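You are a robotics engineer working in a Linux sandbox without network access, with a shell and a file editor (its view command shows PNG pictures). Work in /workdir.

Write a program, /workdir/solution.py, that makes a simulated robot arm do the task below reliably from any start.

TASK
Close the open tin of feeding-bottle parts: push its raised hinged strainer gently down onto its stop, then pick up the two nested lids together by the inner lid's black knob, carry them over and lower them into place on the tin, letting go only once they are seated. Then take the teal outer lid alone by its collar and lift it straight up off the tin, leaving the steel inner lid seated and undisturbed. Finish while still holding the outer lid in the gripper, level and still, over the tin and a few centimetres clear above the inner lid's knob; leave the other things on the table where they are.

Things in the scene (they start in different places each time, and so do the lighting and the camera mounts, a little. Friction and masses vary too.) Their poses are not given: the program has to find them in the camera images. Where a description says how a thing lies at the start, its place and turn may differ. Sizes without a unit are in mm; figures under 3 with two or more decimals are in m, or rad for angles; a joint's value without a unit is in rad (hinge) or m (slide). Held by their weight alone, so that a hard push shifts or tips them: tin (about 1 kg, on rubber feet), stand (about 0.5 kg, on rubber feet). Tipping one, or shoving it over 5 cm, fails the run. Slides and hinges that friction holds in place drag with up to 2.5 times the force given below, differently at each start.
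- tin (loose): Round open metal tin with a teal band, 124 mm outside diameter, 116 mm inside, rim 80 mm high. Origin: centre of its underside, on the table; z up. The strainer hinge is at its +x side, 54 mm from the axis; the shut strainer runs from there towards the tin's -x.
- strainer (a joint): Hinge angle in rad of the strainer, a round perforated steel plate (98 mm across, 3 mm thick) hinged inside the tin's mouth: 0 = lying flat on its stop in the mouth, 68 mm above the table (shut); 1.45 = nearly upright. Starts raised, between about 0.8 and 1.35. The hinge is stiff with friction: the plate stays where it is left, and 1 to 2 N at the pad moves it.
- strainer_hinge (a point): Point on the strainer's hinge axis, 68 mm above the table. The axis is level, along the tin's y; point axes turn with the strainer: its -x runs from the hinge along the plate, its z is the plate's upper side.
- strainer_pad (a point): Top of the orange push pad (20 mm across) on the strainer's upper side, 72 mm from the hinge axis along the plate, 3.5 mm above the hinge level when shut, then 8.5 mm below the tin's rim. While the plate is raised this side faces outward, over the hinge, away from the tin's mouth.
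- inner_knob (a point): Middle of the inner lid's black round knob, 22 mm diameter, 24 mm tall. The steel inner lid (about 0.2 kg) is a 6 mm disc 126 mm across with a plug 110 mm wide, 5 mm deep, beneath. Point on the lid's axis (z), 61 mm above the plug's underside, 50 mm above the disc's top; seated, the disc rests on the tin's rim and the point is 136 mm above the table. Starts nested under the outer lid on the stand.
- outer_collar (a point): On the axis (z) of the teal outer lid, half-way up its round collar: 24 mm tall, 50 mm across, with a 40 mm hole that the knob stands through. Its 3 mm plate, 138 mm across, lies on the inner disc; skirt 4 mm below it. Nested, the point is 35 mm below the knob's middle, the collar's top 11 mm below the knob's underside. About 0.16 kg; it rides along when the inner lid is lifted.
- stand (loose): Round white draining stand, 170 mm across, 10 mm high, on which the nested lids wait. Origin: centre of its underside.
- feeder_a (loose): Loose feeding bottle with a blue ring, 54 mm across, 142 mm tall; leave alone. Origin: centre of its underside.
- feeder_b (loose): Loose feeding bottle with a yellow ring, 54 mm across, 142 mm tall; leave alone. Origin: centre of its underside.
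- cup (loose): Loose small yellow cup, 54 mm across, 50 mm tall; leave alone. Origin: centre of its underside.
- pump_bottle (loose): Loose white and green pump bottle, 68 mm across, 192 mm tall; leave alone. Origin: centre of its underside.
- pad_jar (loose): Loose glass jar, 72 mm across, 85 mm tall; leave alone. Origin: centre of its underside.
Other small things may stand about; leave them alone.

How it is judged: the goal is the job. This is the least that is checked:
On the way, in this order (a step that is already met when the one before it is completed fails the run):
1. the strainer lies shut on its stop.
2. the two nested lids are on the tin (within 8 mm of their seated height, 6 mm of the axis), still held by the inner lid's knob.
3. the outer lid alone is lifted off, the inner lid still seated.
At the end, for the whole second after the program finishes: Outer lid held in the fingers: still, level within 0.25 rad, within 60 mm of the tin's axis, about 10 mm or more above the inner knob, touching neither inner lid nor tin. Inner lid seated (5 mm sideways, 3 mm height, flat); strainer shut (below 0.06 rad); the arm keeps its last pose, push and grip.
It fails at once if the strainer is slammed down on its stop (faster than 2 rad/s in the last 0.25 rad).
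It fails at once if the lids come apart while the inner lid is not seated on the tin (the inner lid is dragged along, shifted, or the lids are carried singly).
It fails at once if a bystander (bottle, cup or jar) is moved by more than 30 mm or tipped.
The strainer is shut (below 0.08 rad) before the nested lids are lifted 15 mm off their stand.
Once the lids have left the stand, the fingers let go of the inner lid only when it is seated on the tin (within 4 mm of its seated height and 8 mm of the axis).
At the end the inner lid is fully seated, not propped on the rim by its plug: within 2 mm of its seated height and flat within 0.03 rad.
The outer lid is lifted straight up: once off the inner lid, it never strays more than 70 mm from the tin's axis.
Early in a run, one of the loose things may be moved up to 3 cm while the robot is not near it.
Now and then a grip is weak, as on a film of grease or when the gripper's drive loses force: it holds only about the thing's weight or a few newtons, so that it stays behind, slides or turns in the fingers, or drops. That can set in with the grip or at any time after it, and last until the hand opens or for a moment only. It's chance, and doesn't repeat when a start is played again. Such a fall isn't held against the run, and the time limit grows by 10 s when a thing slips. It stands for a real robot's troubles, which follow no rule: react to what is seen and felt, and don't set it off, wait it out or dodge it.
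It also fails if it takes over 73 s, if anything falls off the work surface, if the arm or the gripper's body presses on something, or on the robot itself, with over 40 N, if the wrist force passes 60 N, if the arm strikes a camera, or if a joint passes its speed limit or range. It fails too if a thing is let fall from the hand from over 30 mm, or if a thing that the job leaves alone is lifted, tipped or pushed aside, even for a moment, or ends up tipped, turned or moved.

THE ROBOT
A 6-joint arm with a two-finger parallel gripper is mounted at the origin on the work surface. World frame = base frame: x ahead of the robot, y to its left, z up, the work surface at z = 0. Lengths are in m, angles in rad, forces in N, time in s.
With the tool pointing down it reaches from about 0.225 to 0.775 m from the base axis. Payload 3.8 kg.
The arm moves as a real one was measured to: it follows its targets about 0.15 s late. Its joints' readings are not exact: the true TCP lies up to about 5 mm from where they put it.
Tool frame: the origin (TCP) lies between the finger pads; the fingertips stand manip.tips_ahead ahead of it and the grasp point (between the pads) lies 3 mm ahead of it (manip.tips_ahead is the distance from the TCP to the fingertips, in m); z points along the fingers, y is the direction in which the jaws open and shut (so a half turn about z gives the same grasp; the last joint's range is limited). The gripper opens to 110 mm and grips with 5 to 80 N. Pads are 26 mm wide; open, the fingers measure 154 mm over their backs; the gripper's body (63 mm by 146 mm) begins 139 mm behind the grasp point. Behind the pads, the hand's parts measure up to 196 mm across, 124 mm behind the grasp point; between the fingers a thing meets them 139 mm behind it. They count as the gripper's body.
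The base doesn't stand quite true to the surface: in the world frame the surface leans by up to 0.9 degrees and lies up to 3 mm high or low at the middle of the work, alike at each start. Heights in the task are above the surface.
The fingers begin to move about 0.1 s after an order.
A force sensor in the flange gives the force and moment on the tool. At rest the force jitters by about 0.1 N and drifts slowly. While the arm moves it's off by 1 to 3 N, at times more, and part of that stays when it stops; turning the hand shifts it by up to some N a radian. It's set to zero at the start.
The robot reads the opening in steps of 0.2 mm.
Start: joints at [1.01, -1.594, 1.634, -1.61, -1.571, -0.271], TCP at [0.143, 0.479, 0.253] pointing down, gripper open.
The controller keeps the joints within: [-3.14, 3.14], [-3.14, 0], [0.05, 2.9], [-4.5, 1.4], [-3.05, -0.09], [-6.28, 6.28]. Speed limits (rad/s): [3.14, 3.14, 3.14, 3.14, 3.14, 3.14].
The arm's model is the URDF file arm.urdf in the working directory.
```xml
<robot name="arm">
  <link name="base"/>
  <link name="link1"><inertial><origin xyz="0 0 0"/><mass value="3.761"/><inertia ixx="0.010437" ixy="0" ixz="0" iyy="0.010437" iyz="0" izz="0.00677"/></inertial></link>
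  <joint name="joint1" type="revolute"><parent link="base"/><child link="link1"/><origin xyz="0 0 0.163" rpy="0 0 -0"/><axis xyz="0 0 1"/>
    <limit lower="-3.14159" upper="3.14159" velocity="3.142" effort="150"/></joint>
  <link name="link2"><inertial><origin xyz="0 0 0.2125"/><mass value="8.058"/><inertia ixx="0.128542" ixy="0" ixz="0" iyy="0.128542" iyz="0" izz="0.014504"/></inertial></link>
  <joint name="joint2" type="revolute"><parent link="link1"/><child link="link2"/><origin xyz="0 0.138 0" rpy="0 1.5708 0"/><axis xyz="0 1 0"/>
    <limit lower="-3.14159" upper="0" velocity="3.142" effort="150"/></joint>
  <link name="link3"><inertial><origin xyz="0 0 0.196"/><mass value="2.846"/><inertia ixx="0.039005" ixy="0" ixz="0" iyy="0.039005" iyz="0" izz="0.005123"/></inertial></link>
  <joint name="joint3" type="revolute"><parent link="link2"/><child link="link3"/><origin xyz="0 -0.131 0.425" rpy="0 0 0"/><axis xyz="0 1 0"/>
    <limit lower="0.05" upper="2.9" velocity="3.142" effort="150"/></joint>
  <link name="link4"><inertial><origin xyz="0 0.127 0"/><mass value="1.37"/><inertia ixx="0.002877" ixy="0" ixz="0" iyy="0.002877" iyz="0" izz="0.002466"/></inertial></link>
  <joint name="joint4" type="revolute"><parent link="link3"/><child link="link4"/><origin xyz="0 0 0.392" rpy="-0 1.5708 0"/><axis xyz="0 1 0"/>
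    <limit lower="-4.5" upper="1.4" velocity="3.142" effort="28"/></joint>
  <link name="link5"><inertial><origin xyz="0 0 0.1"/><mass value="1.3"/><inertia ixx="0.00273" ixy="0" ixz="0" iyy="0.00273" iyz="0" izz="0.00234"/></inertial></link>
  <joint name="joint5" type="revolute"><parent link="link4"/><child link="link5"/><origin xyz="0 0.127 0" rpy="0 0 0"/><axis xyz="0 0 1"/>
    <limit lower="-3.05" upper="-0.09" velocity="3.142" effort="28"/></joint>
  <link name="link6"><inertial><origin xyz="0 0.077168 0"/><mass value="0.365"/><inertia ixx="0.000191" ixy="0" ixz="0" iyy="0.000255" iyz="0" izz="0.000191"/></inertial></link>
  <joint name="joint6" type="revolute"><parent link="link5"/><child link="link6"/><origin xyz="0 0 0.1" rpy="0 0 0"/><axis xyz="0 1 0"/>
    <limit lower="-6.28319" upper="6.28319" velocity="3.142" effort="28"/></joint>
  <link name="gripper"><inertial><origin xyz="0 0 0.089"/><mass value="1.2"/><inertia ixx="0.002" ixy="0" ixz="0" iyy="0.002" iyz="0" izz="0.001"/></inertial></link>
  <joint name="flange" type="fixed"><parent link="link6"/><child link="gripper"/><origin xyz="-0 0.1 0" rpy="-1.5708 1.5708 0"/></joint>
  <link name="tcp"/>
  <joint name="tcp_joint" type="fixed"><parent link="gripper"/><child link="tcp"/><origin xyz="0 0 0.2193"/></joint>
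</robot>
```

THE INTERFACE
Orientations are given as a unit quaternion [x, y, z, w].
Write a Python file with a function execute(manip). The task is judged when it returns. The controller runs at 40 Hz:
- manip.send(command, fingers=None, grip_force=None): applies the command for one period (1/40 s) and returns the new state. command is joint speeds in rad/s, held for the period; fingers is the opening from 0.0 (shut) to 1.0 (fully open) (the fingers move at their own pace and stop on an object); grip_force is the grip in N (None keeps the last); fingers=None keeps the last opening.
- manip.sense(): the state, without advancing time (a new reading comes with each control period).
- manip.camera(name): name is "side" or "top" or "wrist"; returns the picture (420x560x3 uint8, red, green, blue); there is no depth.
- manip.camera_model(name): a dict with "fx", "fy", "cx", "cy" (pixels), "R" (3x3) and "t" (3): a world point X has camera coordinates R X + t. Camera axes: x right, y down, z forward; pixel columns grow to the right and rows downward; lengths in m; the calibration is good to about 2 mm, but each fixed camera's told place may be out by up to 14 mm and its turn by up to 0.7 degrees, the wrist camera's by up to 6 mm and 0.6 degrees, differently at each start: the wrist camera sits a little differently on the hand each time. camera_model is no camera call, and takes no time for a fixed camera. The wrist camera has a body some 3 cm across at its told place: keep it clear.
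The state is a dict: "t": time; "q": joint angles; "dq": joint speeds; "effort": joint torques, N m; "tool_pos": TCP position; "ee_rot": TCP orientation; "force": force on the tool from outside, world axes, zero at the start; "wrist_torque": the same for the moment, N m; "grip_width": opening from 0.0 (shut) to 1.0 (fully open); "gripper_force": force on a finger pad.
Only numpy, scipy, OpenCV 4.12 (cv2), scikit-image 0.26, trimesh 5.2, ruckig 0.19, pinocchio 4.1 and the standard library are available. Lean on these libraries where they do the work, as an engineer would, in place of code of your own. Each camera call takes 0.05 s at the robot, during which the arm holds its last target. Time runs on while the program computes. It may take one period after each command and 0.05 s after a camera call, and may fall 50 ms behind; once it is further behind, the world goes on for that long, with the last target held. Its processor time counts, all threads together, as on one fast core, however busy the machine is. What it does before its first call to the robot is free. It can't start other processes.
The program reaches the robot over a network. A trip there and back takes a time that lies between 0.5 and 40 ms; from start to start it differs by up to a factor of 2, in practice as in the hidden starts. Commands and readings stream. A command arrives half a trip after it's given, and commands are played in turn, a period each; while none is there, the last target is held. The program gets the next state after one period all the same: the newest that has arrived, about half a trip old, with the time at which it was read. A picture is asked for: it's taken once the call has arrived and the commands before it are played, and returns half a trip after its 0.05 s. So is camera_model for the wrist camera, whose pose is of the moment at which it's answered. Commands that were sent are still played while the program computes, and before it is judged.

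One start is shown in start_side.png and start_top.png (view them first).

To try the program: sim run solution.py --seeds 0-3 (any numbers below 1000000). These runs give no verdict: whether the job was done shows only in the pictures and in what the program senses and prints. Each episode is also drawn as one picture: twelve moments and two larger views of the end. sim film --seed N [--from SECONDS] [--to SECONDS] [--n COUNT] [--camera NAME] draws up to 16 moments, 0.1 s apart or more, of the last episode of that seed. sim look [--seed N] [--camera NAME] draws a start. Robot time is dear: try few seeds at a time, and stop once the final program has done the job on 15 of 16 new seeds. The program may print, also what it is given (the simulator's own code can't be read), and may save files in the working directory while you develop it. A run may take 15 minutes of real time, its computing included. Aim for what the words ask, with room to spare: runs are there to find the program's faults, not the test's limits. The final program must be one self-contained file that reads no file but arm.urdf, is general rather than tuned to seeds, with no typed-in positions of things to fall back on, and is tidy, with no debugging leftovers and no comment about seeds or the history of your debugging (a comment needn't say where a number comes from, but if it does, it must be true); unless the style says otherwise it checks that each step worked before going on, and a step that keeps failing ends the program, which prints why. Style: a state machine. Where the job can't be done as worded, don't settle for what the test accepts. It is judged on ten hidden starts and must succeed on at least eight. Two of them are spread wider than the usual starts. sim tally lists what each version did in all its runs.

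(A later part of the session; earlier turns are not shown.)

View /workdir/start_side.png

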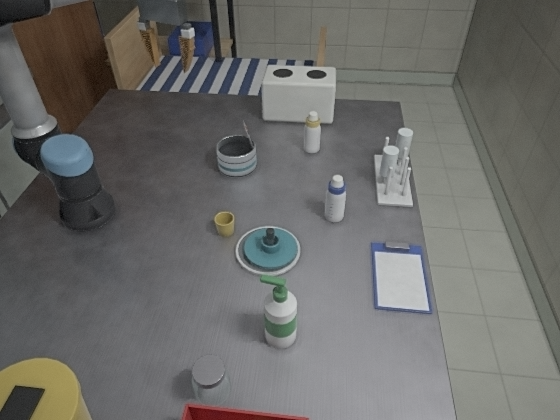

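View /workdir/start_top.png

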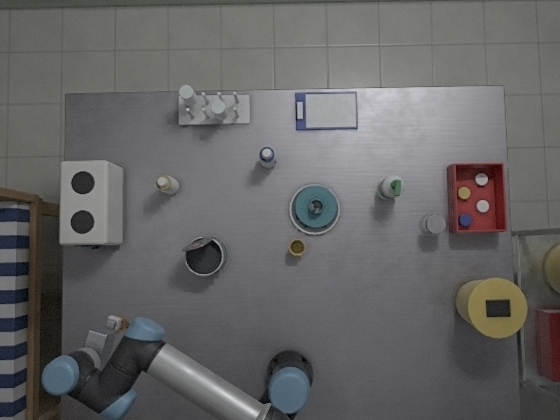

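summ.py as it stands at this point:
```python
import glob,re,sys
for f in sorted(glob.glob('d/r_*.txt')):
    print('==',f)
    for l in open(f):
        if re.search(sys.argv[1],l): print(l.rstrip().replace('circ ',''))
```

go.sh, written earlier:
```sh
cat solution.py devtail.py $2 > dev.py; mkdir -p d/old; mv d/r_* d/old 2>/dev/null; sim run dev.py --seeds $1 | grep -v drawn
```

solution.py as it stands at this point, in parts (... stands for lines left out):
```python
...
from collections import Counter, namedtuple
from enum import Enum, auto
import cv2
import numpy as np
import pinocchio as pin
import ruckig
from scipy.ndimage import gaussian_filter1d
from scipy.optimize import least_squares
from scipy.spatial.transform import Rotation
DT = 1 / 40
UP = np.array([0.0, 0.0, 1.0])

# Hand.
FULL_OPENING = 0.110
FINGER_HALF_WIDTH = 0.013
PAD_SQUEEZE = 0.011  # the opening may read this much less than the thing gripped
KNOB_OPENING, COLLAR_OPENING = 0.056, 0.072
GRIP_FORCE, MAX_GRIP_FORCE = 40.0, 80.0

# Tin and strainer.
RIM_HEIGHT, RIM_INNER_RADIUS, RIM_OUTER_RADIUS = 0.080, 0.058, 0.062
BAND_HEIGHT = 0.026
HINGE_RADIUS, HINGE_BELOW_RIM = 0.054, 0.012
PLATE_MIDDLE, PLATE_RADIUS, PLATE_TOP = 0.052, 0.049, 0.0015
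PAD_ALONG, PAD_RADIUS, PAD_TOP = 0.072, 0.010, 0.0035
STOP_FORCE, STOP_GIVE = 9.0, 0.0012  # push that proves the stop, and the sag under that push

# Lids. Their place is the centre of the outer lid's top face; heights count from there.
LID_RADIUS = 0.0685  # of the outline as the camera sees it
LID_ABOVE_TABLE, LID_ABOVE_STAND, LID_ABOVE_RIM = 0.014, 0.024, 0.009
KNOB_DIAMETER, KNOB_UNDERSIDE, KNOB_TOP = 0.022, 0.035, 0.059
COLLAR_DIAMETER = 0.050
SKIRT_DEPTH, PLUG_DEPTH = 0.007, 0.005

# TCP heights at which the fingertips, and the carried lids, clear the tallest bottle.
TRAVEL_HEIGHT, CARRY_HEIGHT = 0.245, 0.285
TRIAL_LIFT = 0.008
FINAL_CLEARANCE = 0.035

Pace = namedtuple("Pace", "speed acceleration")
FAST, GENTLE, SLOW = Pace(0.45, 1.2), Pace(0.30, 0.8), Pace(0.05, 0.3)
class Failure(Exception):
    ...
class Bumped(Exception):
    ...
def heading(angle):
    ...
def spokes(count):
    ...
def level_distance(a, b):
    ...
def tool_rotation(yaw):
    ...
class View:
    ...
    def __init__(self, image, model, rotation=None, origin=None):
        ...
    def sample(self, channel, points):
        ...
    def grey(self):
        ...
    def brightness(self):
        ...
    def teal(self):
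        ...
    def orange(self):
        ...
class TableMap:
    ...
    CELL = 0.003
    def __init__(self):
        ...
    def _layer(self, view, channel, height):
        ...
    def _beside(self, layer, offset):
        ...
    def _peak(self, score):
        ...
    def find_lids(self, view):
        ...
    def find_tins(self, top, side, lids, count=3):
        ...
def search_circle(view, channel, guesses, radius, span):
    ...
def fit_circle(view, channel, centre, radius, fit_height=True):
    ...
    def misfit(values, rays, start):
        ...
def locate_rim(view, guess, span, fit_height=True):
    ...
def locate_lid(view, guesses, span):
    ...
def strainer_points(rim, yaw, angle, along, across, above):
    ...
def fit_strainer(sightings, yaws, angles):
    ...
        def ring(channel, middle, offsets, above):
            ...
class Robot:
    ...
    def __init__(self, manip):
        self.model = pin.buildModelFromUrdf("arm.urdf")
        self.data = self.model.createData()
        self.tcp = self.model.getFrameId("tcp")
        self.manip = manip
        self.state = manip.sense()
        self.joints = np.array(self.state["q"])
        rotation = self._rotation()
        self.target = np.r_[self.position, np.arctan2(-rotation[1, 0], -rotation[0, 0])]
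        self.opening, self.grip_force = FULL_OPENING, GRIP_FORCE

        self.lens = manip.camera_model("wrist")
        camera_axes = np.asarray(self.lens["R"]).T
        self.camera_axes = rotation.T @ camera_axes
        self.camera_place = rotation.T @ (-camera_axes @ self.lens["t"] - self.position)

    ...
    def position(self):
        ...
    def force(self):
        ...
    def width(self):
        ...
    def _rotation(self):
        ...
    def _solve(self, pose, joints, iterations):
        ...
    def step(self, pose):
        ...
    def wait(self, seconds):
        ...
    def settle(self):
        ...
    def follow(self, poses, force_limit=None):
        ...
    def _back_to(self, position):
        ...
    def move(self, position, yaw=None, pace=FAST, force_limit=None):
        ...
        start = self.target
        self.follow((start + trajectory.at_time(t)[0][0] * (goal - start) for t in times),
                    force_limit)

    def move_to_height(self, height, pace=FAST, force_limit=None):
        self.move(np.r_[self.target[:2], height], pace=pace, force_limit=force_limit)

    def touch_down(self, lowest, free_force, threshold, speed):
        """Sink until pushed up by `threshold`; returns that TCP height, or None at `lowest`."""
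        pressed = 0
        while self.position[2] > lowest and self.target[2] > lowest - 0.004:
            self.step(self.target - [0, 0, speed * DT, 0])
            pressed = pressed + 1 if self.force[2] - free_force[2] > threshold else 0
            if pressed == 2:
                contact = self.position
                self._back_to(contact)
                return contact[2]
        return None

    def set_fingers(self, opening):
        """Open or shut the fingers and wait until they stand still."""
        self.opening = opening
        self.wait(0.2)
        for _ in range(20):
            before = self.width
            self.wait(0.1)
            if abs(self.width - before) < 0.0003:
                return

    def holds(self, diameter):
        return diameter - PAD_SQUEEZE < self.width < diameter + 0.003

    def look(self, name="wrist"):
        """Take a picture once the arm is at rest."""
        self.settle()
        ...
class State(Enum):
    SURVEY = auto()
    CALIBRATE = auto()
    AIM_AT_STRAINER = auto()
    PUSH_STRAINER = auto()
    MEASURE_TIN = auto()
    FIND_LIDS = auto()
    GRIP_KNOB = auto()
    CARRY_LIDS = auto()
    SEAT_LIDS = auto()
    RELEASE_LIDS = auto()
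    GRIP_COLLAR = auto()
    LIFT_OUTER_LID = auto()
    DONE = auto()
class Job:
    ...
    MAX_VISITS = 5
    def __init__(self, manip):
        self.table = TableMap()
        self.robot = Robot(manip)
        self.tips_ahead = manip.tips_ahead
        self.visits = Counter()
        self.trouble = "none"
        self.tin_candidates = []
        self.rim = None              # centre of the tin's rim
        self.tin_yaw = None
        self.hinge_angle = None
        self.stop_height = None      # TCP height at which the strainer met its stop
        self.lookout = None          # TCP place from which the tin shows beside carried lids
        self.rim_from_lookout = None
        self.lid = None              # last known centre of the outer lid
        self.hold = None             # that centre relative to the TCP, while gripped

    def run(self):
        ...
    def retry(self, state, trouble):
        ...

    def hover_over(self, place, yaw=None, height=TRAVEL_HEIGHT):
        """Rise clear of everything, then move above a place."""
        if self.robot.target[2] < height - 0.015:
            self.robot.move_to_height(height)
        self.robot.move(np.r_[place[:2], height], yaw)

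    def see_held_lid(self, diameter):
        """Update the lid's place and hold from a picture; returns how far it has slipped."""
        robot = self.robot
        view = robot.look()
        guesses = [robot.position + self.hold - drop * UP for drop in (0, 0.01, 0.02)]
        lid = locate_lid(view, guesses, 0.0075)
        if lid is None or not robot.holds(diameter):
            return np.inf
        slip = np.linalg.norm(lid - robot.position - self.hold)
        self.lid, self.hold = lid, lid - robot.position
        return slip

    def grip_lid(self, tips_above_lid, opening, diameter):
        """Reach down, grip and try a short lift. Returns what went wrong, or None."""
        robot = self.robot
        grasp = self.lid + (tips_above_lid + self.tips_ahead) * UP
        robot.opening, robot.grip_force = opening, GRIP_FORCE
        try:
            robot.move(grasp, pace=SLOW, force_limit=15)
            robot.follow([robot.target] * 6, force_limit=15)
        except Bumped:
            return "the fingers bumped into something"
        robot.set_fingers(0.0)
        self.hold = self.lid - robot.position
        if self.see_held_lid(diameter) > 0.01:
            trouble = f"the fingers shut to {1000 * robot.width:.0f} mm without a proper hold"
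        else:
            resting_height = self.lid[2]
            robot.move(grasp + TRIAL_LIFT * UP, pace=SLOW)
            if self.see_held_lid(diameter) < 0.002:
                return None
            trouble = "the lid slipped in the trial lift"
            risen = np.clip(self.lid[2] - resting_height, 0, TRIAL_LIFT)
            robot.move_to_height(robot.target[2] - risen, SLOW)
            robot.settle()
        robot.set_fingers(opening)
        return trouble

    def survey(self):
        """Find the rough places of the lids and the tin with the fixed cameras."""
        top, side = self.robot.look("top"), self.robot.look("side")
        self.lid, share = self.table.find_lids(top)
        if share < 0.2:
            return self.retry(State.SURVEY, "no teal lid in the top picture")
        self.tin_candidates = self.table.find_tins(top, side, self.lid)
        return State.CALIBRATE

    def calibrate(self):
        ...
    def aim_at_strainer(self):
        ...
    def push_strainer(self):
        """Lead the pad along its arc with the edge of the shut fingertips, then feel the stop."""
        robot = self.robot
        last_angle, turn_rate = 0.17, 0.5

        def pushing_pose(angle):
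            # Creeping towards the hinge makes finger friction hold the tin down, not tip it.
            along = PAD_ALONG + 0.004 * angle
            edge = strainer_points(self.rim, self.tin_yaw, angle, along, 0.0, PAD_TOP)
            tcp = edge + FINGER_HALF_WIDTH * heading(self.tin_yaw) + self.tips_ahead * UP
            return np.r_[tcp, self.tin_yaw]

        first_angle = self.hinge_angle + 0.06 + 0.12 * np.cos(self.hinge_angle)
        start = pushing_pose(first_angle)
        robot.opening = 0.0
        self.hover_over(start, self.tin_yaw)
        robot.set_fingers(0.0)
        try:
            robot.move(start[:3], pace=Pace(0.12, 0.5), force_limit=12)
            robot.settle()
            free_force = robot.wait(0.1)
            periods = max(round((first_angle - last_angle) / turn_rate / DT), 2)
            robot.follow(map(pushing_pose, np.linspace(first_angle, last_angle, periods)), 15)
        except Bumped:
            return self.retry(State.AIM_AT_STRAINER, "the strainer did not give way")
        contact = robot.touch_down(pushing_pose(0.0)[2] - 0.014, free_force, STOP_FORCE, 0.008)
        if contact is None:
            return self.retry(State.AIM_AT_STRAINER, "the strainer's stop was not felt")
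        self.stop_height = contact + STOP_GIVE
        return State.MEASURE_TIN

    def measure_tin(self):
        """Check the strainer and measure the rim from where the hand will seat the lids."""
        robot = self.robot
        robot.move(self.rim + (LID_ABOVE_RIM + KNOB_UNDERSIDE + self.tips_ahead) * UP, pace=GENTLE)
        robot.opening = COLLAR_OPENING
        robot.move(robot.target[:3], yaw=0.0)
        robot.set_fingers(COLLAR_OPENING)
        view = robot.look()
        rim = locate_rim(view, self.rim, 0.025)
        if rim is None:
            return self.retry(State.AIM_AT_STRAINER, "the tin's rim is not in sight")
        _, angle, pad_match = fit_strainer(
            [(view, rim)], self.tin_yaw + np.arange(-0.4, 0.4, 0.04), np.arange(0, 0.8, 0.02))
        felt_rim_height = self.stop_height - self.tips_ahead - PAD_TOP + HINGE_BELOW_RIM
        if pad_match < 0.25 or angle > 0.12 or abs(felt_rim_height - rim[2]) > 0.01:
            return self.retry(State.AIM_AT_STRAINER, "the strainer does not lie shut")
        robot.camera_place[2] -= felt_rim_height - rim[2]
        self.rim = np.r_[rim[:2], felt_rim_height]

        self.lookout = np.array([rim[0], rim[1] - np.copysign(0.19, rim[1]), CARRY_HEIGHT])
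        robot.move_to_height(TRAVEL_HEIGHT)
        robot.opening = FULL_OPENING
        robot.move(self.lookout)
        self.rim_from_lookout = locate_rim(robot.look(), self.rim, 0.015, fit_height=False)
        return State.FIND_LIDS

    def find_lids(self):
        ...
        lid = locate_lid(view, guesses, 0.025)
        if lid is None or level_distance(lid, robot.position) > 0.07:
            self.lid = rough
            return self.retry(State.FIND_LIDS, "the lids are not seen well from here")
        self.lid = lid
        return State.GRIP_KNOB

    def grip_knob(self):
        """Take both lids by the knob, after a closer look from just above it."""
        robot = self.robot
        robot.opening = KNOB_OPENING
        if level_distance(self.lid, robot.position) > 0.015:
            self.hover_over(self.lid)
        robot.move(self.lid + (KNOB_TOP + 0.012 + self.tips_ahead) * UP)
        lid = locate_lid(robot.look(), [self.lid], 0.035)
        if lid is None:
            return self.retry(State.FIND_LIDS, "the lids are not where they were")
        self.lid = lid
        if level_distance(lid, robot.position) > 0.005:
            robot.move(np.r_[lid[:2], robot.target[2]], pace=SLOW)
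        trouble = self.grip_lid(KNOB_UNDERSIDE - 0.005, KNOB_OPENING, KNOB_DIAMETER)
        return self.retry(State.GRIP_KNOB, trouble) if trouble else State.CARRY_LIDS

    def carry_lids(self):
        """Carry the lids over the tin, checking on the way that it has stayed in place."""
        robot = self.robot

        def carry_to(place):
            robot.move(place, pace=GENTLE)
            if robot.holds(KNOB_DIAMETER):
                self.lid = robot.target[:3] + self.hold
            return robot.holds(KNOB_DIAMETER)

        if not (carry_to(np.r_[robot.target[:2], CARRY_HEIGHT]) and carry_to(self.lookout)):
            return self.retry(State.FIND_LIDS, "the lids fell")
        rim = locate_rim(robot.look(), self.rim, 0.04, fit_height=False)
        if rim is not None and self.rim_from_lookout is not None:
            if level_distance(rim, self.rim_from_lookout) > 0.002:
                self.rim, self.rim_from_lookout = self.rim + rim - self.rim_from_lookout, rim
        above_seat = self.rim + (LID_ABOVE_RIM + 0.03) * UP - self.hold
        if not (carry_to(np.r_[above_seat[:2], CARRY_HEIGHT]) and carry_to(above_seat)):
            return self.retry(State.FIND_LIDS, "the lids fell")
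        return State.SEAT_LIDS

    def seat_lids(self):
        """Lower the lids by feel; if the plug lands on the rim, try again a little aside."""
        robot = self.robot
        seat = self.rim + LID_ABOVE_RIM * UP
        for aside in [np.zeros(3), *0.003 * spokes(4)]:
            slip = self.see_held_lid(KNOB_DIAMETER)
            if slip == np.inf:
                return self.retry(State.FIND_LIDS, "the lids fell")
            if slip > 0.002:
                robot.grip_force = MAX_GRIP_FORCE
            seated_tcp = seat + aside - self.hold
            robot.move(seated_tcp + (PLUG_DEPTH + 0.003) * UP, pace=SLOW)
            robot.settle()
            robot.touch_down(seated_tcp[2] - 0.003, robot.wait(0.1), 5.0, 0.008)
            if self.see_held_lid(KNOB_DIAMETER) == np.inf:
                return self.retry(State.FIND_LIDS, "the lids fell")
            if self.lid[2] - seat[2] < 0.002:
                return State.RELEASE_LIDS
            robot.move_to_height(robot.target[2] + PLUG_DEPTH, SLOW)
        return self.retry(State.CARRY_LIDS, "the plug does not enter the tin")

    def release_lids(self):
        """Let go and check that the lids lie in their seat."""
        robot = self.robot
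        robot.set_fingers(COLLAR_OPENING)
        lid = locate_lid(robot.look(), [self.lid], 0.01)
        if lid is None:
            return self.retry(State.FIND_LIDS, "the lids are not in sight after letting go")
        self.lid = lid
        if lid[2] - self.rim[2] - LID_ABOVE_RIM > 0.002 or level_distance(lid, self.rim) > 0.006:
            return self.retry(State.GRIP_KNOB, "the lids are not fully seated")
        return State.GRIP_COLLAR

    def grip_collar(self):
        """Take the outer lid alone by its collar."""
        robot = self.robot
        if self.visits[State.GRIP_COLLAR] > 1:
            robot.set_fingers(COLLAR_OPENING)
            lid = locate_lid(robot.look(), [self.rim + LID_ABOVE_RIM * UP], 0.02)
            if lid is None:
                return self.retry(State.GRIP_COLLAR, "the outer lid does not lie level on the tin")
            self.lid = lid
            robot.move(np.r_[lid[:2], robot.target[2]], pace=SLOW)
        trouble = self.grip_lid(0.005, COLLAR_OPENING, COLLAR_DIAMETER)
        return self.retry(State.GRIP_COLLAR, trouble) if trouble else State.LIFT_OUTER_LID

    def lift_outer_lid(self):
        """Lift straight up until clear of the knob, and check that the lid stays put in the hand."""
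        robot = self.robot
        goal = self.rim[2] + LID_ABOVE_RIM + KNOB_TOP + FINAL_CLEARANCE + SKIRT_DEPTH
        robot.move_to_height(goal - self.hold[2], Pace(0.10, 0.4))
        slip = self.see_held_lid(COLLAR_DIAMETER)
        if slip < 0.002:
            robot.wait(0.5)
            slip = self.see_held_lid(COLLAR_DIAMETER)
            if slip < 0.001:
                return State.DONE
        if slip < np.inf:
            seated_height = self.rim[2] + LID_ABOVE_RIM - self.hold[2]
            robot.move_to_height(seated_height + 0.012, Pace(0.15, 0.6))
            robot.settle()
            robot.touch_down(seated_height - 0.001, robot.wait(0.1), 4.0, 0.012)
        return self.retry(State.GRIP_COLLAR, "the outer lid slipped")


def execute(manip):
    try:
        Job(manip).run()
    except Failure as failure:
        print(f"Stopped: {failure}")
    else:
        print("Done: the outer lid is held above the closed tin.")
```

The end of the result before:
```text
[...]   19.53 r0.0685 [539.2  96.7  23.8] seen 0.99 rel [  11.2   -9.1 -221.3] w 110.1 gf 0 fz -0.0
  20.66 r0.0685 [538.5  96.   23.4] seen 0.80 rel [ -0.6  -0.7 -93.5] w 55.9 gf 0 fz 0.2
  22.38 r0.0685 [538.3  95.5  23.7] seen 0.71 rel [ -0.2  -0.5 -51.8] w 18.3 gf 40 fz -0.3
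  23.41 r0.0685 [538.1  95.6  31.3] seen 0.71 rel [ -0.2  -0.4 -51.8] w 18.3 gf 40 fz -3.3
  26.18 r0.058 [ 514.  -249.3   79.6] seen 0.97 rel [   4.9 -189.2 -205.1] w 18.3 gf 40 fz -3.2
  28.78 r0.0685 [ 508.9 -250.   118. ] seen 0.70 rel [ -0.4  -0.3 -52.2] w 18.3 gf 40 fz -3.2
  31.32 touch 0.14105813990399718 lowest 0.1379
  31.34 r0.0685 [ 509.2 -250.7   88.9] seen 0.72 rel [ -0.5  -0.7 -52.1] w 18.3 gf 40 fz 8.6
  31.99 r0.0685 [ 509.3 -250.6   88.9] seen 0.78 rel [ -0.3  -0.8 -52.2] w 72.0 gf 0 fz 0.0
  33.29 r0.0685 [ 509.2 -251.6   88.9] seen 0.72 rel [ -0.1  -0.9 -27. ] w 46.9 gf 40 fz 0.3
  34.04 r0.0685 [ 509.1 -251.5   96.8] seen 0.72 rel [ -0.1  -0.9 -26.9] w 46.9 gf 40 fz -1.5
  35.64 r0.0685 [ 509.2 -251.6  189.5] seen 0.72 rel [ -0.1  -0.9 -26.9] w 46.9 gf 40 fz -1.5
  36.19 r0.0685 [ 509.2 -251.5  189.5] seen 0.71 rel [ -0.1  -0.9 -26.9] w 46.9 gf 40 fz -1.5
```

```bash
cd /workdir; cat > v4.py <<'E'
import pickle,glob,numpy as np,cv2
from solution import *
np.set_printoptions(precision=2,suppress=True,linewidth=160)
def mk(x):
    v=View.__new__(View);v.rgb=x[3].astype(np.float32);v.matrix,v.rotation,v.origin=x[4:];return v
if __name__=='__main__':
  ims=[];rows=[]
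  for f in sorted(glob.glob('d/r_*.pkl')+glob.glob('d/old/r_*.pkl')):
    L=pickle.load(open(f,'rb'));S={round(s['t'],2):s for s,_,_ in L['s']}
    a=[x for x in L['im'] if x[1]=='measure_tin'][-2:];b=[x for x in L['im'] if x[1]=='release_lids']
    if not b: continue
    b=b[0];va,vb=mk(a[0]),mk(b);pa,pb=S[a[0][0]]['tool_pos'],S[b[0]]['tool_pos']
    dz=(vb.origin-pb)[2]-(va.origin-pa)[2]
    lid=locate_lid(vb,[pb-.052*UP],.01);rim=locate_rim(va,pa-.066*UP,.01);o=[]
    for ch,r in((va.brightness(),.058),(va.grey()/60,.058),((va.grey()/80)**2,.058)):
        c,s=fit_circle(va,ch,rim,r);o+=[(lid[2]-dz-c[2])*1000,s]
    print(f,np.array(o),dz*1000);rows.append(o);ims.append(np.vstack([a[0][3][100:330,170:410],a[1][3][70:300,(20 if pa[1]>0 else 320):][:,:240]]))
  print(np.mean(rows,0),np.std(rows,0))
  cv2.imwrite('d/z.png',np.hstack(ims[:8])[...,::-1])
E
python3 v4.py
```

View /workdir/d/z.png

```text
d/old/r_22242_309.pkl [8.17 0.78 7.29 0.78 6.62 0.78] 2.3554379725420906
d/r_22372_142.pkl [10.57  0.74  9.59  0.78  8.65  0.77] -0.6165116516422819
d/r_22372_206.pkl [8.95 0.82 8.13 0.82 7.43 0.78] 2.367753070765671
d/r_22373_77.pkl [9.13 0.79 7.98 0.8  6.59 0.81] -4.186384375539448
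d/r_22376_262.pkl [9.66 0.77 8.77 0.78 8.18 0.72] -0.7648988311700078
d/r_22465_145.pkl [8.6  0.81 8.13 0.75 7.62 0.72] -1.6967801351560896
d/r_22466_250.pkl [9.31 0.83 8.59 0.79 7.93 0.72] 3.1499630499713938
[9.2  0.79 8.35 0.79 7.57 0.76] [0.72 0.03 0.67 0.02 0.71 0.03]
```

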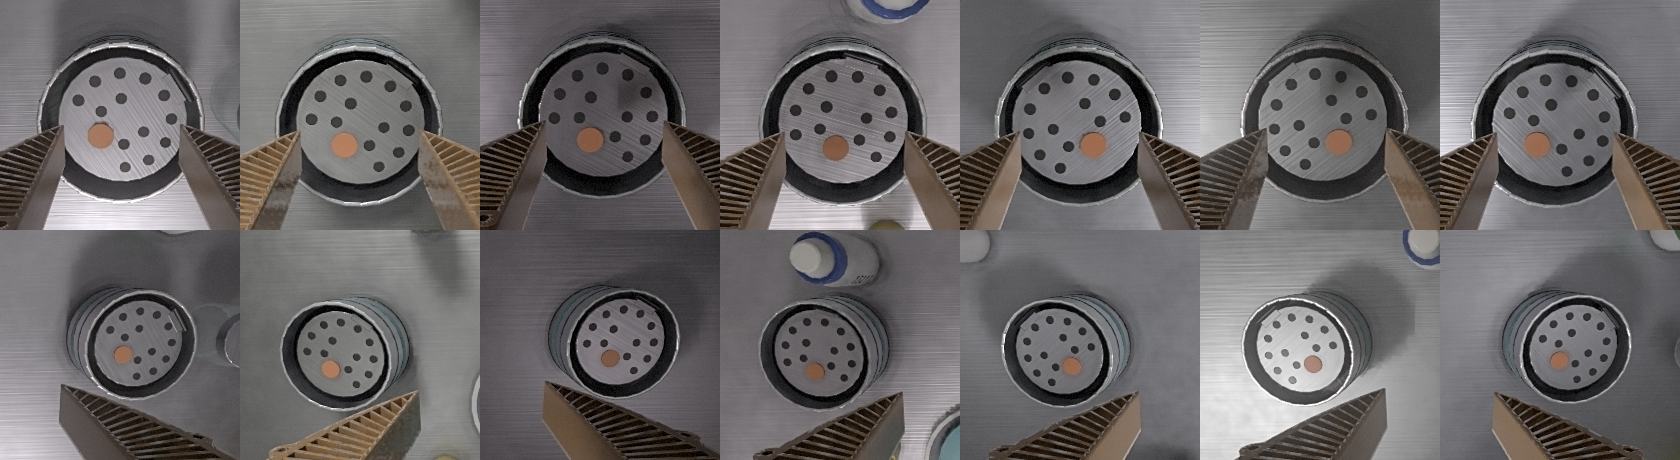

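```bash
cd /workdir; python3 - <<'E'
s=open('solution.py').read()
def rep(a,b):
    global s
    assert s.count(a)==1,a
    s=s.replace(a,b)
def between(a,b,new):
    global s
    i=s.index(a);j=s.index(b,i);s=s[:i]+new+s[j:]
rep("""KNOB_OPENING, COLLAR_OPENING = 0.056, 0.072
GRIP_FORCE, MAX_GRIP_FORCE = 40.0, 80.0
""","""LIGHT_GRIP, NORMAL_GRIP, HARD_GRIP = 15.0, 40.0, 80.0
""")
rep("""KNOB_DIAMETER, KNOB_UNDERSIDE, KNOB_TOP = 0.022, 0.035, 0.059
COLLAR_DIAMETER = 0.050
SKIRT_DEPTH, PLUG_DEPTH = 0.007, 0.005
""","""KNOB_TOP, SKIRT_DEPTH, PLUG_DEPTH = 0.059, 0.007, 0.005
SEATED_WITHIN = 0.0028  # about half-way to the height of lids propped on their plug

# A grip's diameter, fingertip height, and the openings ordered before and while gripping.
# The fingers stop short of the knob if the collar slips out, so they cannot lift the inner lid.
Grip = namedtuple("Grip", "diameter tips_height open shut")
KNOB = Grip(0.022, 0.030, 0.046, 0.0)
COLLAR = Grip(0.050, 0.005, 0.072, 0.032)
""")
rep("self.opening, self.grip_force = FULL_OPENING, GRIP_FORCE","self.opening, self.grip_force = FULL_OPENING, NORMAL_GRIP")
between("    def touch_down(","    def set_fingers",'''    def touch_down(self, lowest, free_force, threshold, speed, grip=None):
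        """Sink until pushed up by `threshold` and return that TCP height.

        Returns None on reaching `lowest`, or on losing the given grip.
        """
        pressed = 0
        while self.target[2] > lowest and (grip is None or self.holds(grip)):
            self.step(self.target - [0, 0, speed * DT, 0])
            pressed = pressed + 1 if self.force[2] - free_force[2] > threshold else 0
            if pressed == 2:
                contact = self.position
                self._back_to(contact)
                return contact[2]
        return None

''')
between("    def holds(","    def look(",'''    def holds(self, grip):
        return grip.diameter - PAD_SQUEEZE < self.width < grip.diameter + 0.003

    def grips_firmly(self):
        return self.state["gripper_force"] > 0.5 * self.grip_force

    def resting_force(self):
        self.settle()
        return self.wait(0.1)

''')
rep("""        self.hold = None             # that centre relative to the TCP, while gripped
""","""        self.hold = np.zeros(3)      # that centre relative to the TCP, while gripped
        self.weights = {}            # of what was lifted, by grip
""")
between("    def see_held_lid(","    def survey(",'''    def see_held_lid(self, grip):
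        """Update the lid's place and hold from a picture.

        Returns how far the lid has slipped since the last look: infinity if it is gone.
        """
        robot = self.robot
        view = robot.look()
        guesses = [robot.position + self.hold - drop * UP for drop in (0, 0.01, 0.02)]
        lid = locate_lid(view, guesses, 0.01)
        if lid is None or not robot.holds(grip):
            return np.inf
        slip = np.linalg.norm(lid - robot.position - self.hold)
        self.lid, self.hold = lid, lid - robot.position
        return slip

    def take(self, grip, most_weight=np.inf):
        """Reach down, grip and try a short lift. Returns what went wrong, having let go, or None."""
        robot = self.robot
        grasp = self.lid + (grip.tips_height + self.tips_ahead) * UP
        robot.opening, robot.grip_force = grip.open, NORMAL_GRIP
        try:
            robot.move(grasp, pace=SLOW, force_limit=12)
            robot.follow([robot.target] * 6, force_limit=12)
        except Bumped:
            return "the fingers bumped into something"
        empty_force = robot.resting_force()
        robot.set_fingers(grip.shut)
        self.hold = self.lid - robot.position
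        if self.see_held_lid(grip) > 0.012 or not robot.grips_firmly():
            trouble = "the fingers have no firm hold"
        else:
            resting_height = self.lid[2]
            robot.move(grasp + TRIAL_LIFT * UP, pace=SLOW)
            self.weights[grip] = empty_force[2] - robot.resting_force()[2]
            if self.see_held_lid(grip) > 0.002 or not robot.grips_firmly():
                trouble = "the grip gave way in the trial lift"
            elif self.weights[grip] > most_weight:
                trouble = "the inner lid comes along with the outer one"
            else:
                return None
            risen = np.clip(self.lid[2] - resting_height, 0, TRIAL_LIFT)
            robot.move_to_height(robot.target[2] - risen, SLOW)
            robot.settle()
        robot.set_fingers(grip.open)
        return trouble

''')
rep("""            robot.settle()
            free_force = robot.wait(0.1)
""","""            free_force = robot.resting_force()
""")
rep("pushing_pose(0.0)[2] - 0.014","pushing_pose(0.0)[2] - 0.015")
rep("""        robot.move(self.rim + (LID_ABOVE_RIM + KNOB_UNDERSIDE + self.tips_ahead) * UP, pace=GENTLE)
        robot.opening = COLLAR_OPENING
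        robot.move(robot.target[:3], yaw=0.0)
        robot.set_fingers(COLLAR_OPENING)
""","""        height = LID_ABOVE_RIM + KNOB.tips_height + self.tips_ahead
        robot.move(self.rim + height * UP, pace=GENTLE)
        robot.opening = COLLAR.open
        robot.move(robot.target[:3], yaw=0.0)
        robot.set_fingers(COLLAR.open)
""")
rep("angle > 0.12 or abs(felt_rim_height - rim[2]) > 0.01:","angle > 0.25 or abs(felt_rim_height - rim[2]) > 0.011:")
between("    def grip_knob(","def execute(",'''    def grip_knob(self):
        """Take both lids by the knob, after a closer look from just above it."""
        robot = self.robot
        robot.opening = KNOB.open
        if level_distance(self.lid, robot.position) > 0.015:
            self.hover_over(self.lid)
        robot.move(self.lid + (KNOB_TOP + 0.015 + self.tips_ahead) * UP)
        lid = locate_lid(robot.look(), [self.lid], 0.035)
        if lid is None:
            return self.retry(State.FIND_LIDS, "the lids are not where they were")
        self.lid = lid
        if level_distance(lid, robot.position) > 0.003:
            robot.move(np.r_[lid[:2], robot.target[2]], pace=SLOW)
        trouble = self.take(KNOB)
        return self.retry(State.GRIP_KNOB, trouble) if trouble else State.CARRY_LIDS

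    def carry_lids(self):
        """Carry the lids over the tin, checking on the way that it has stayed in place."""
        robot = self.robot

        def carry_to(place):
            """Whether the lids arrived. If not, their place is taken to be half-way."""
            start = robot.position
            robot.move(place, pace=GENTLE)
            robot.settle()
            self.lid = (place if robot.holds(KNOB) else (start + place) / 2) + self.hold
            return robot.holds(KNOB)

        # High enough for the fingertips to clear the knob, should the lids have fallen on the tin.
        approach = (LID_ABOVE_RIM + KNOB_TOP + 0.018 + self.tips_ahead) * UP
        if level_distance(self.lid, self.rim) > 0.02:
            if not (carry_to(np.r_[robot.target[:2], CARRY_HEIGHT]) and carry_to(self.lookout)):
                return self.retry(State.FIND_LIDS, "the lids fell")
            rim = locate_rim(robot.look(), self.rim, 0.04, fit_height=False)
            if rim is not None and self.rim_from_lookout is not None:
                if level_distance(rim, self.rim_from_lookout) > 0.002:
                    self.rim, self.rim_from_lookout = self.rim + rim - self.rim_from_lookout, rim
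            if not carry_to(np.r_[self.rim[:2], CARRY_HEIGHT]):
                return self.retry(State.FIND_LIDS, "the lids fell")
        if not carry_to(self.rim + approach):
            return self.retry(State.FIND_LIDS, "the lids fell")
        return State.SEAT_LIDS

    def seat_lids(self):
        """Lower the lids by feel and check their height.

        If they stay high, they are pressed with a light grip, which lets tilted lids swing
        level, and then set down again, at last a little aside.
        """
        robot = self.robot
        seat = self.rim + LID_ABOVE_RIM * UP
        for aside in [*np.zeros((3, 3)), *0.0025 * spokes(4)]:
            # Two stages: to just above the rim, and from there, freshly aimed, into the seat.
            for height, speed in ((PLUG_DEPTH + 0.005, 0.022), (-0.004, 0.008)):
                slip = self.see_held_lid(KNOB)
                if slip == np.inf:
                    return self.retry(State.FIND_LIDS, "the lids fell")
                if slip > 0.002:
                    robot.grip_force = HARD_GRIP
                seated = seat + aside - self.hold
                if level_distance(seated, robot.target) > 0.0005:
                    robot.move(np.r_[seated[:2], robot.target[2]], pace=SLOW)
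                free_force = robot.resting_force()
                if robot.touch_down(seated[2] + height, free_force, 5.0, speed, KNOB):
                    break
            if self.see_held_lid(KNOB) == np.inf:
                return self.retry(State.FIND_LIDS, "the lids fell")
            if self.lid[2] - seat[2] < SEATED_WITHIN:
                return State.RELEASE_LIDS
            robot.grip_force = LIGHT_GRIP
            robot.wait(0.3)
            robot.touch_down(robot.target[2] - 0.006, free_force, 8.0, 0.008, KNOB)
            robot.grip_force = NORMAL_GRIP
            robot.wait(0.2)
            robot.move_to_height(robot.target[2] + PLUG_DEPTH + 0.002, SLOW)
        raise Failure("the inner lid's plug does not enter the tin")

    def release_lids(self):
        """Let go and check that the lids lie in their seat."""
        robot = self.robot
        robot.set_fingers(COLLAR.open)
        lid = locate_lid(robot.look(), [self.lid], 0.01)
        if lid is None:
            return self.retry(State.FIND_LIDS, "the lids are not in sight after letting go")
        self.lid = lid
        seat = self.rim + LID_ABOVE_RIM * UP
        if lid[2] - seat[2] > SEATED_WITHIN or level_distance(lid, seat) > 0.005:
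            return self.retry(State.GRIP_KNOB, "the lids are not fully seated")
        return State.GRIP_COLLAR

    def grip_collar(self):
        """Take the outer lid alone by its collar."""
        robot = self.robot
        robot.set_fingers(COLLAR.open)
        seat = self.rim + LID_ABOVE_RIM * UP
        lid = locate_lid(robot.look(), [seat], 0.025)
        if lid is None or abs(lid[2] - seat[2]) > 0.012:
            robot.wait(0.3)
            return self.retry(State.GRIP_COLLAR, "the outer lid does not lie on the inner one")
        # The last hold shows where, across the jaws, the camera sees a centred lid.
        self.lid = lid - [0, np.clip(self.hold[1], -0.0015, 0.0015), 0]
        if level_distance(self.lid, robot.position) > 0.003:
            robot.move(np.r_[self.lid[:2], robot.target[2]], pace=SLOW)
        trouble = self.take(COLLAR, most_weight=max(3.0, 0.8 * self.weights[KNOB]))
        return self.retry(State.GRIP_COLLAR, trouble) if trouble else State.LIFT_OUTER_LID

    def lift_outer_lid(self):
        """Lift straight up, clear of the knob; put the lid back if it does not stay put in the hand."""
        robot = self.robot
        seat = self.rim + LID_ABOVE_RIM * UP
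        rise = KNOB_TOP + FINAL_CLEARANCE + SKIRT_DEPTH
        robot.move_to_height(seat[2] + rise - self.hold[2], Pace(0.10, 0.4))
        slip = self.see_held_lid(COLLAR)
        if slip < 0.002:
            robot.wait(0.5)
            slip = self.see_held_lid(COLLAR)
            if slip < 0.001 and robot.grips_firmly():
                return State.DONE
        if slip < np.inf:
            seated = seat - self.hold
            robot.move(np.r_[seated[:2], robot.target[2]], pace=SLOW)
            free_force = robot.resting_force()
            if not robot.touch_down(seated[2] + 0.015, free_force, 5.0, 0.05, COLLAR):
                robot.touch_down(seated[2] - 0.002, free_force, 3.5, 0.012, COLLAR)
        return self.retry(State.GRIP_COLLAR, "the outer lid slipped")


''')
open('solution.py','w').write(s)
E
bash go.sh 13,16,27,39,43,44,55,56 ; python3 summ.py 'strainer -?\d|find_lids|release|r0.0685.* w 72|lift_out'
```

```text
seed 13: ran (42.93 s, 0.12 s of it while the program computed)
  peaks (forces smoothed over 0.04 s; joint_speed as a share of its limit): {'wrist_N': 12.43, 'joint_speed': 0.52}
  printed:
    Done: the outer lid is held above the closed tin.
    d/r_22707_172 41.58
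seed 16: ran (44.83 s, 0.11 s of it while the program computed)
  peaks (forces smoothed over 0.04 s; joint_speed as a share of its limit): {'wrist_N': 11.33, 'joint_speed': 0.52}
  printed:
    Done: the outer lid is held above the closed tin.
    d/r_22714_381 43.48
seed 27: ran (40.57 s, 0.11 s of it while the program computed)
  peaks (forces smoothed over 0.04 s; joint_speed as a share of its limit): {'wrist_N': 11.74, 'joint_speed': 0.52}
  printed:
    Done: the outer lid is held above the closed tin.
    d/r_22705_240 39.22
seed 39: ran (48.28 s, 0.12 s of it while the program computed)
  peaks (forces smoothed over 0.04 s; joint_speed as a share of its limit): {'wrist_N': 11.66, 'joint_speed': 0.54}
  printed:
    23.5 s: the fingers have no firm hold; going to GRIP_KNOB
    Done: the outer lid is held above the closed tin.
    d/r_22718_150 46.93
seed 43: ran (48.12 s, 0.11 s of it while the program computed)
  peaks (forces smoothed over 0.04 s; joint_speed as a share of its limit): {'wrist_N': 11.49, 'joint_speed': 0.55}
  printed:
    24.6 s: the grip gave way in the trial lift; going to GRIP_KNOB
    Done: the outer lid is held above the closed tin.
    d/r_22877_80 46.77
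seed 44: ran (45.43 s, 0.12 s of it while the program computed)
  peaks (forces smoothed over 0.04 s; joint_speed as a share of its limit): {'wrist_N': 10.85, 'joint_speed': 0.55}
  printed:
    Done: the outer lid is held above the closed tin.
    d/r_22809_216 44.08
seed 55: ran (41.35 s, 0.11 s of it while the program computed)
  peaks (forces smoothed over 0.04 s; joint_speed as a share of its limit): {'wrist_N': 11.73, 'joint_speed': 0.54}
  printed:
    Done: the outer lid is held above the closed tin.
    d/r_22860_82 40.0
seed 56: ran (42.78 s, 0.13 s of it while the program computed)
  peaks (forces smoothed over 0.04 s; joint_speed as a share of its limit): {'wrist_N': 12.86, 'joint_speed': 0.54}
  printed:
    Done: the outer lid is held above the closed tin.
    d/r_22836_214 41.42
8 run
== d/r_22705_240.txt
  4.74 strainer -0.42 1.16 0.80
  5.82 strainer -0.40 1.16 0.83
  13.47 strainer -0.48 0.00 1.00
15.47 find_lids cam [ -75.4   10.5 -203.1]
33.71 release_lids cam [ -75.4   10.5 -203.1]
  34.36 r0.0685 [624.8 241.1  90.4] seen 0.79 rel [ -0.1   0.8 -52.7] w 72.0 gf 0 fz 0.2
  34.71 r0.0685 [624.8 241.1  90.5] seen 0.78 rel [ -0.2   0.8 -52.6] w 72.0 gf 0 fz 0.2
37.06 lift_outer_lid cam [ -75.4   10.5 -203.1]
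== d/r_22707_172.txt
  5.26 strainer -0.58 1.04 0.82
  6.23 strainer -0.53 1.02 0.84
  14.46 strainer -0.57 0.00 0.95
16.46 find_lids cam [ -75.5    9.6 -196.7]
35.92 release_lids cam [ -75.5    9.6 -196.7]
  36.58 r0.0685 [ 513.6 -172.8   88.6] seen 0.79 rel [ -0.2   0.  -51.4] w 72.0 gf 0 fz 0.5
  36.92 r0.0685 [ 513.6 -172.8   88.8] seen 0.77 rel [ -0.2   0.1 -51.3] w 72.0 gf 0 fz 0.1
39.25 lift_outer_lid cam [ -75.5    9.6 -196.7]
== d/r_22714_381.txt
  5.67 strainer -0.34 1.12 0.79
  6.79 strainer -0.32 1.12 0.86
  15.22 strainer -0.40 0.02 0.99
17.2 find_lids cam [ -80.2    4.9 -195.2]
37.37 release_lids cam [ -80.2    4.9 -195.2]
  38.02 r0.0685 [ 497.3 -381.2   88.4] seen 0.79 rel [ -0.2  -0.2 -52. ] w 72.0 gf 0 fz 0.2
  38.37 r0.0685 [ 497.3 -381.2   88.4] seen 0.79 rel [ -0.3  -0.2 -52. ] w 72.0 gf 0 fz -0.0
40.9 lift_outer_lid cam [ -80.2    4.9 -195.2]
== d/r_22718_150.txt
  7.17 strainer -0.42 1.08 0.85
  8.72 strainer -0.42 1.08 0.85
  16.6 strainer -0.46 0.00 0.99
18.58 find_lids cam [ -75.3    7.5 -199.2]
39.85 release_lids cam [ -75.3    7.5 -199.2]
  40.5 r0.0685 [ 642.7 -150.5   90.2] seen 0.78 rel [ -0.2  -0.4 -52.7] w 72.0 gf 0 fz 0.1
  40.85 r0.0685 [ 642.7 -150.5   90.4] seen 0.78 rel [ -0.2  -0.4 -52.5] w 72.0 gf 0 fz 0.2
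44.0 lift_outer_lid cam [ -75.3    7.5 -199.2]
== d/r_22809_216.txt
  6.58 strainer 1.18 1.20 0.61
  7.53 strainer 1.20 1.22 0.73
  16.66 strainer 1.16 0.04 0.95
18.66 find_lids cam [ -79.7    1.8 -195.7]
37.12 release_lids cam [ -79.7    1.8 -195.7]
  37.77 r0.0685 [557.3 216.8  89. ] seen 0.79 rel [  0.5   0.3 -52.6] w 72.0 gf 0 fz 0.5
  38.12 r0.0685 [557.2 216.8  89. ] seen 0.79 rel [  0.5   0.2 -52.7] w 72.0 gf 0 fz 0.2
41.17 lift_outer_lid cam [ -79.7    1.8 -195.7]
== d/r_22836_214.txt
  6.54 strainer 0.62 0.96 0.77
  7.49 strainer 0.59 0.94 0.78
  15.18 strainer 0.55 0.00 0.95
17.18 find_lids cam [ -71.3    7.2 -200.7]
35.51 release_lids cam [ -71.3    7.2 -200.7]
  36.17 r0.0685 [520.5 214.3  86.9] seen 0.79 rel [  0.    0.3 -52.5] w 72.0 gf 0 fz -0.2
  36.52 r0.0685 [520.5 214.3  87. ] seen 0.78 rel [  0.1   0.3 -52.4] w 72.0 gf 0 fz -0.0
39.17 lift_outer_lid cam [ -71.3    7.2 -200.7]
== d/r_22860_82.txt
  5.27 strainer -0.66 1.08 0.78
  6.17 strainer -0.61 1.08 0.83
  14.67 strainer -0.69 0.02 0.91
16.65 find_lids cam [ -74.3    3.9 -195.4]
34.23 release_lids cam [ -74.3    3.9 -195.4]
  34.89 r0.0685 [619.8 -83.1  90.2] seen 0.78 rel [  0.1  -0.4 -56.9] w 72.0 gf 0 fz 0.1
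  35.24 r0.0685 [619.8 -83.2  90.2] seen 0.79 rel [  0.   -0.5 -56.9] w 72.0 gf 0 fz 0.3
37.69 lift_outer_lid cam [ -74.3    3.9 -195.4]
== d/r_22877_80.txt
  6.72 strainer 0.86 0.92 0.72
  7.32 strainer 0.86 0.92 0.76
  15.32 strainer 0.78 0.00 0.99
17.29 find_lids cam [ -71.5    5.8 -199.1]
41.13 release_lids cam [ -71.5    5.8 -199.1]
  41.78 r0.0685 [555.7  80.7  88.9] seen 0.79 rel [  0.    0.3 -53.5] w 72.0 gf 0 fz 0.3
  42.13 r0.0685 [555.7  80.7  88.8] seen 0.79 rel [ -0.    0.4 -53.6] w 72.0 gf 0 fz 0.1
44.57 lift_outer_lid cam [ -71.5    5.8 -199.1]
```

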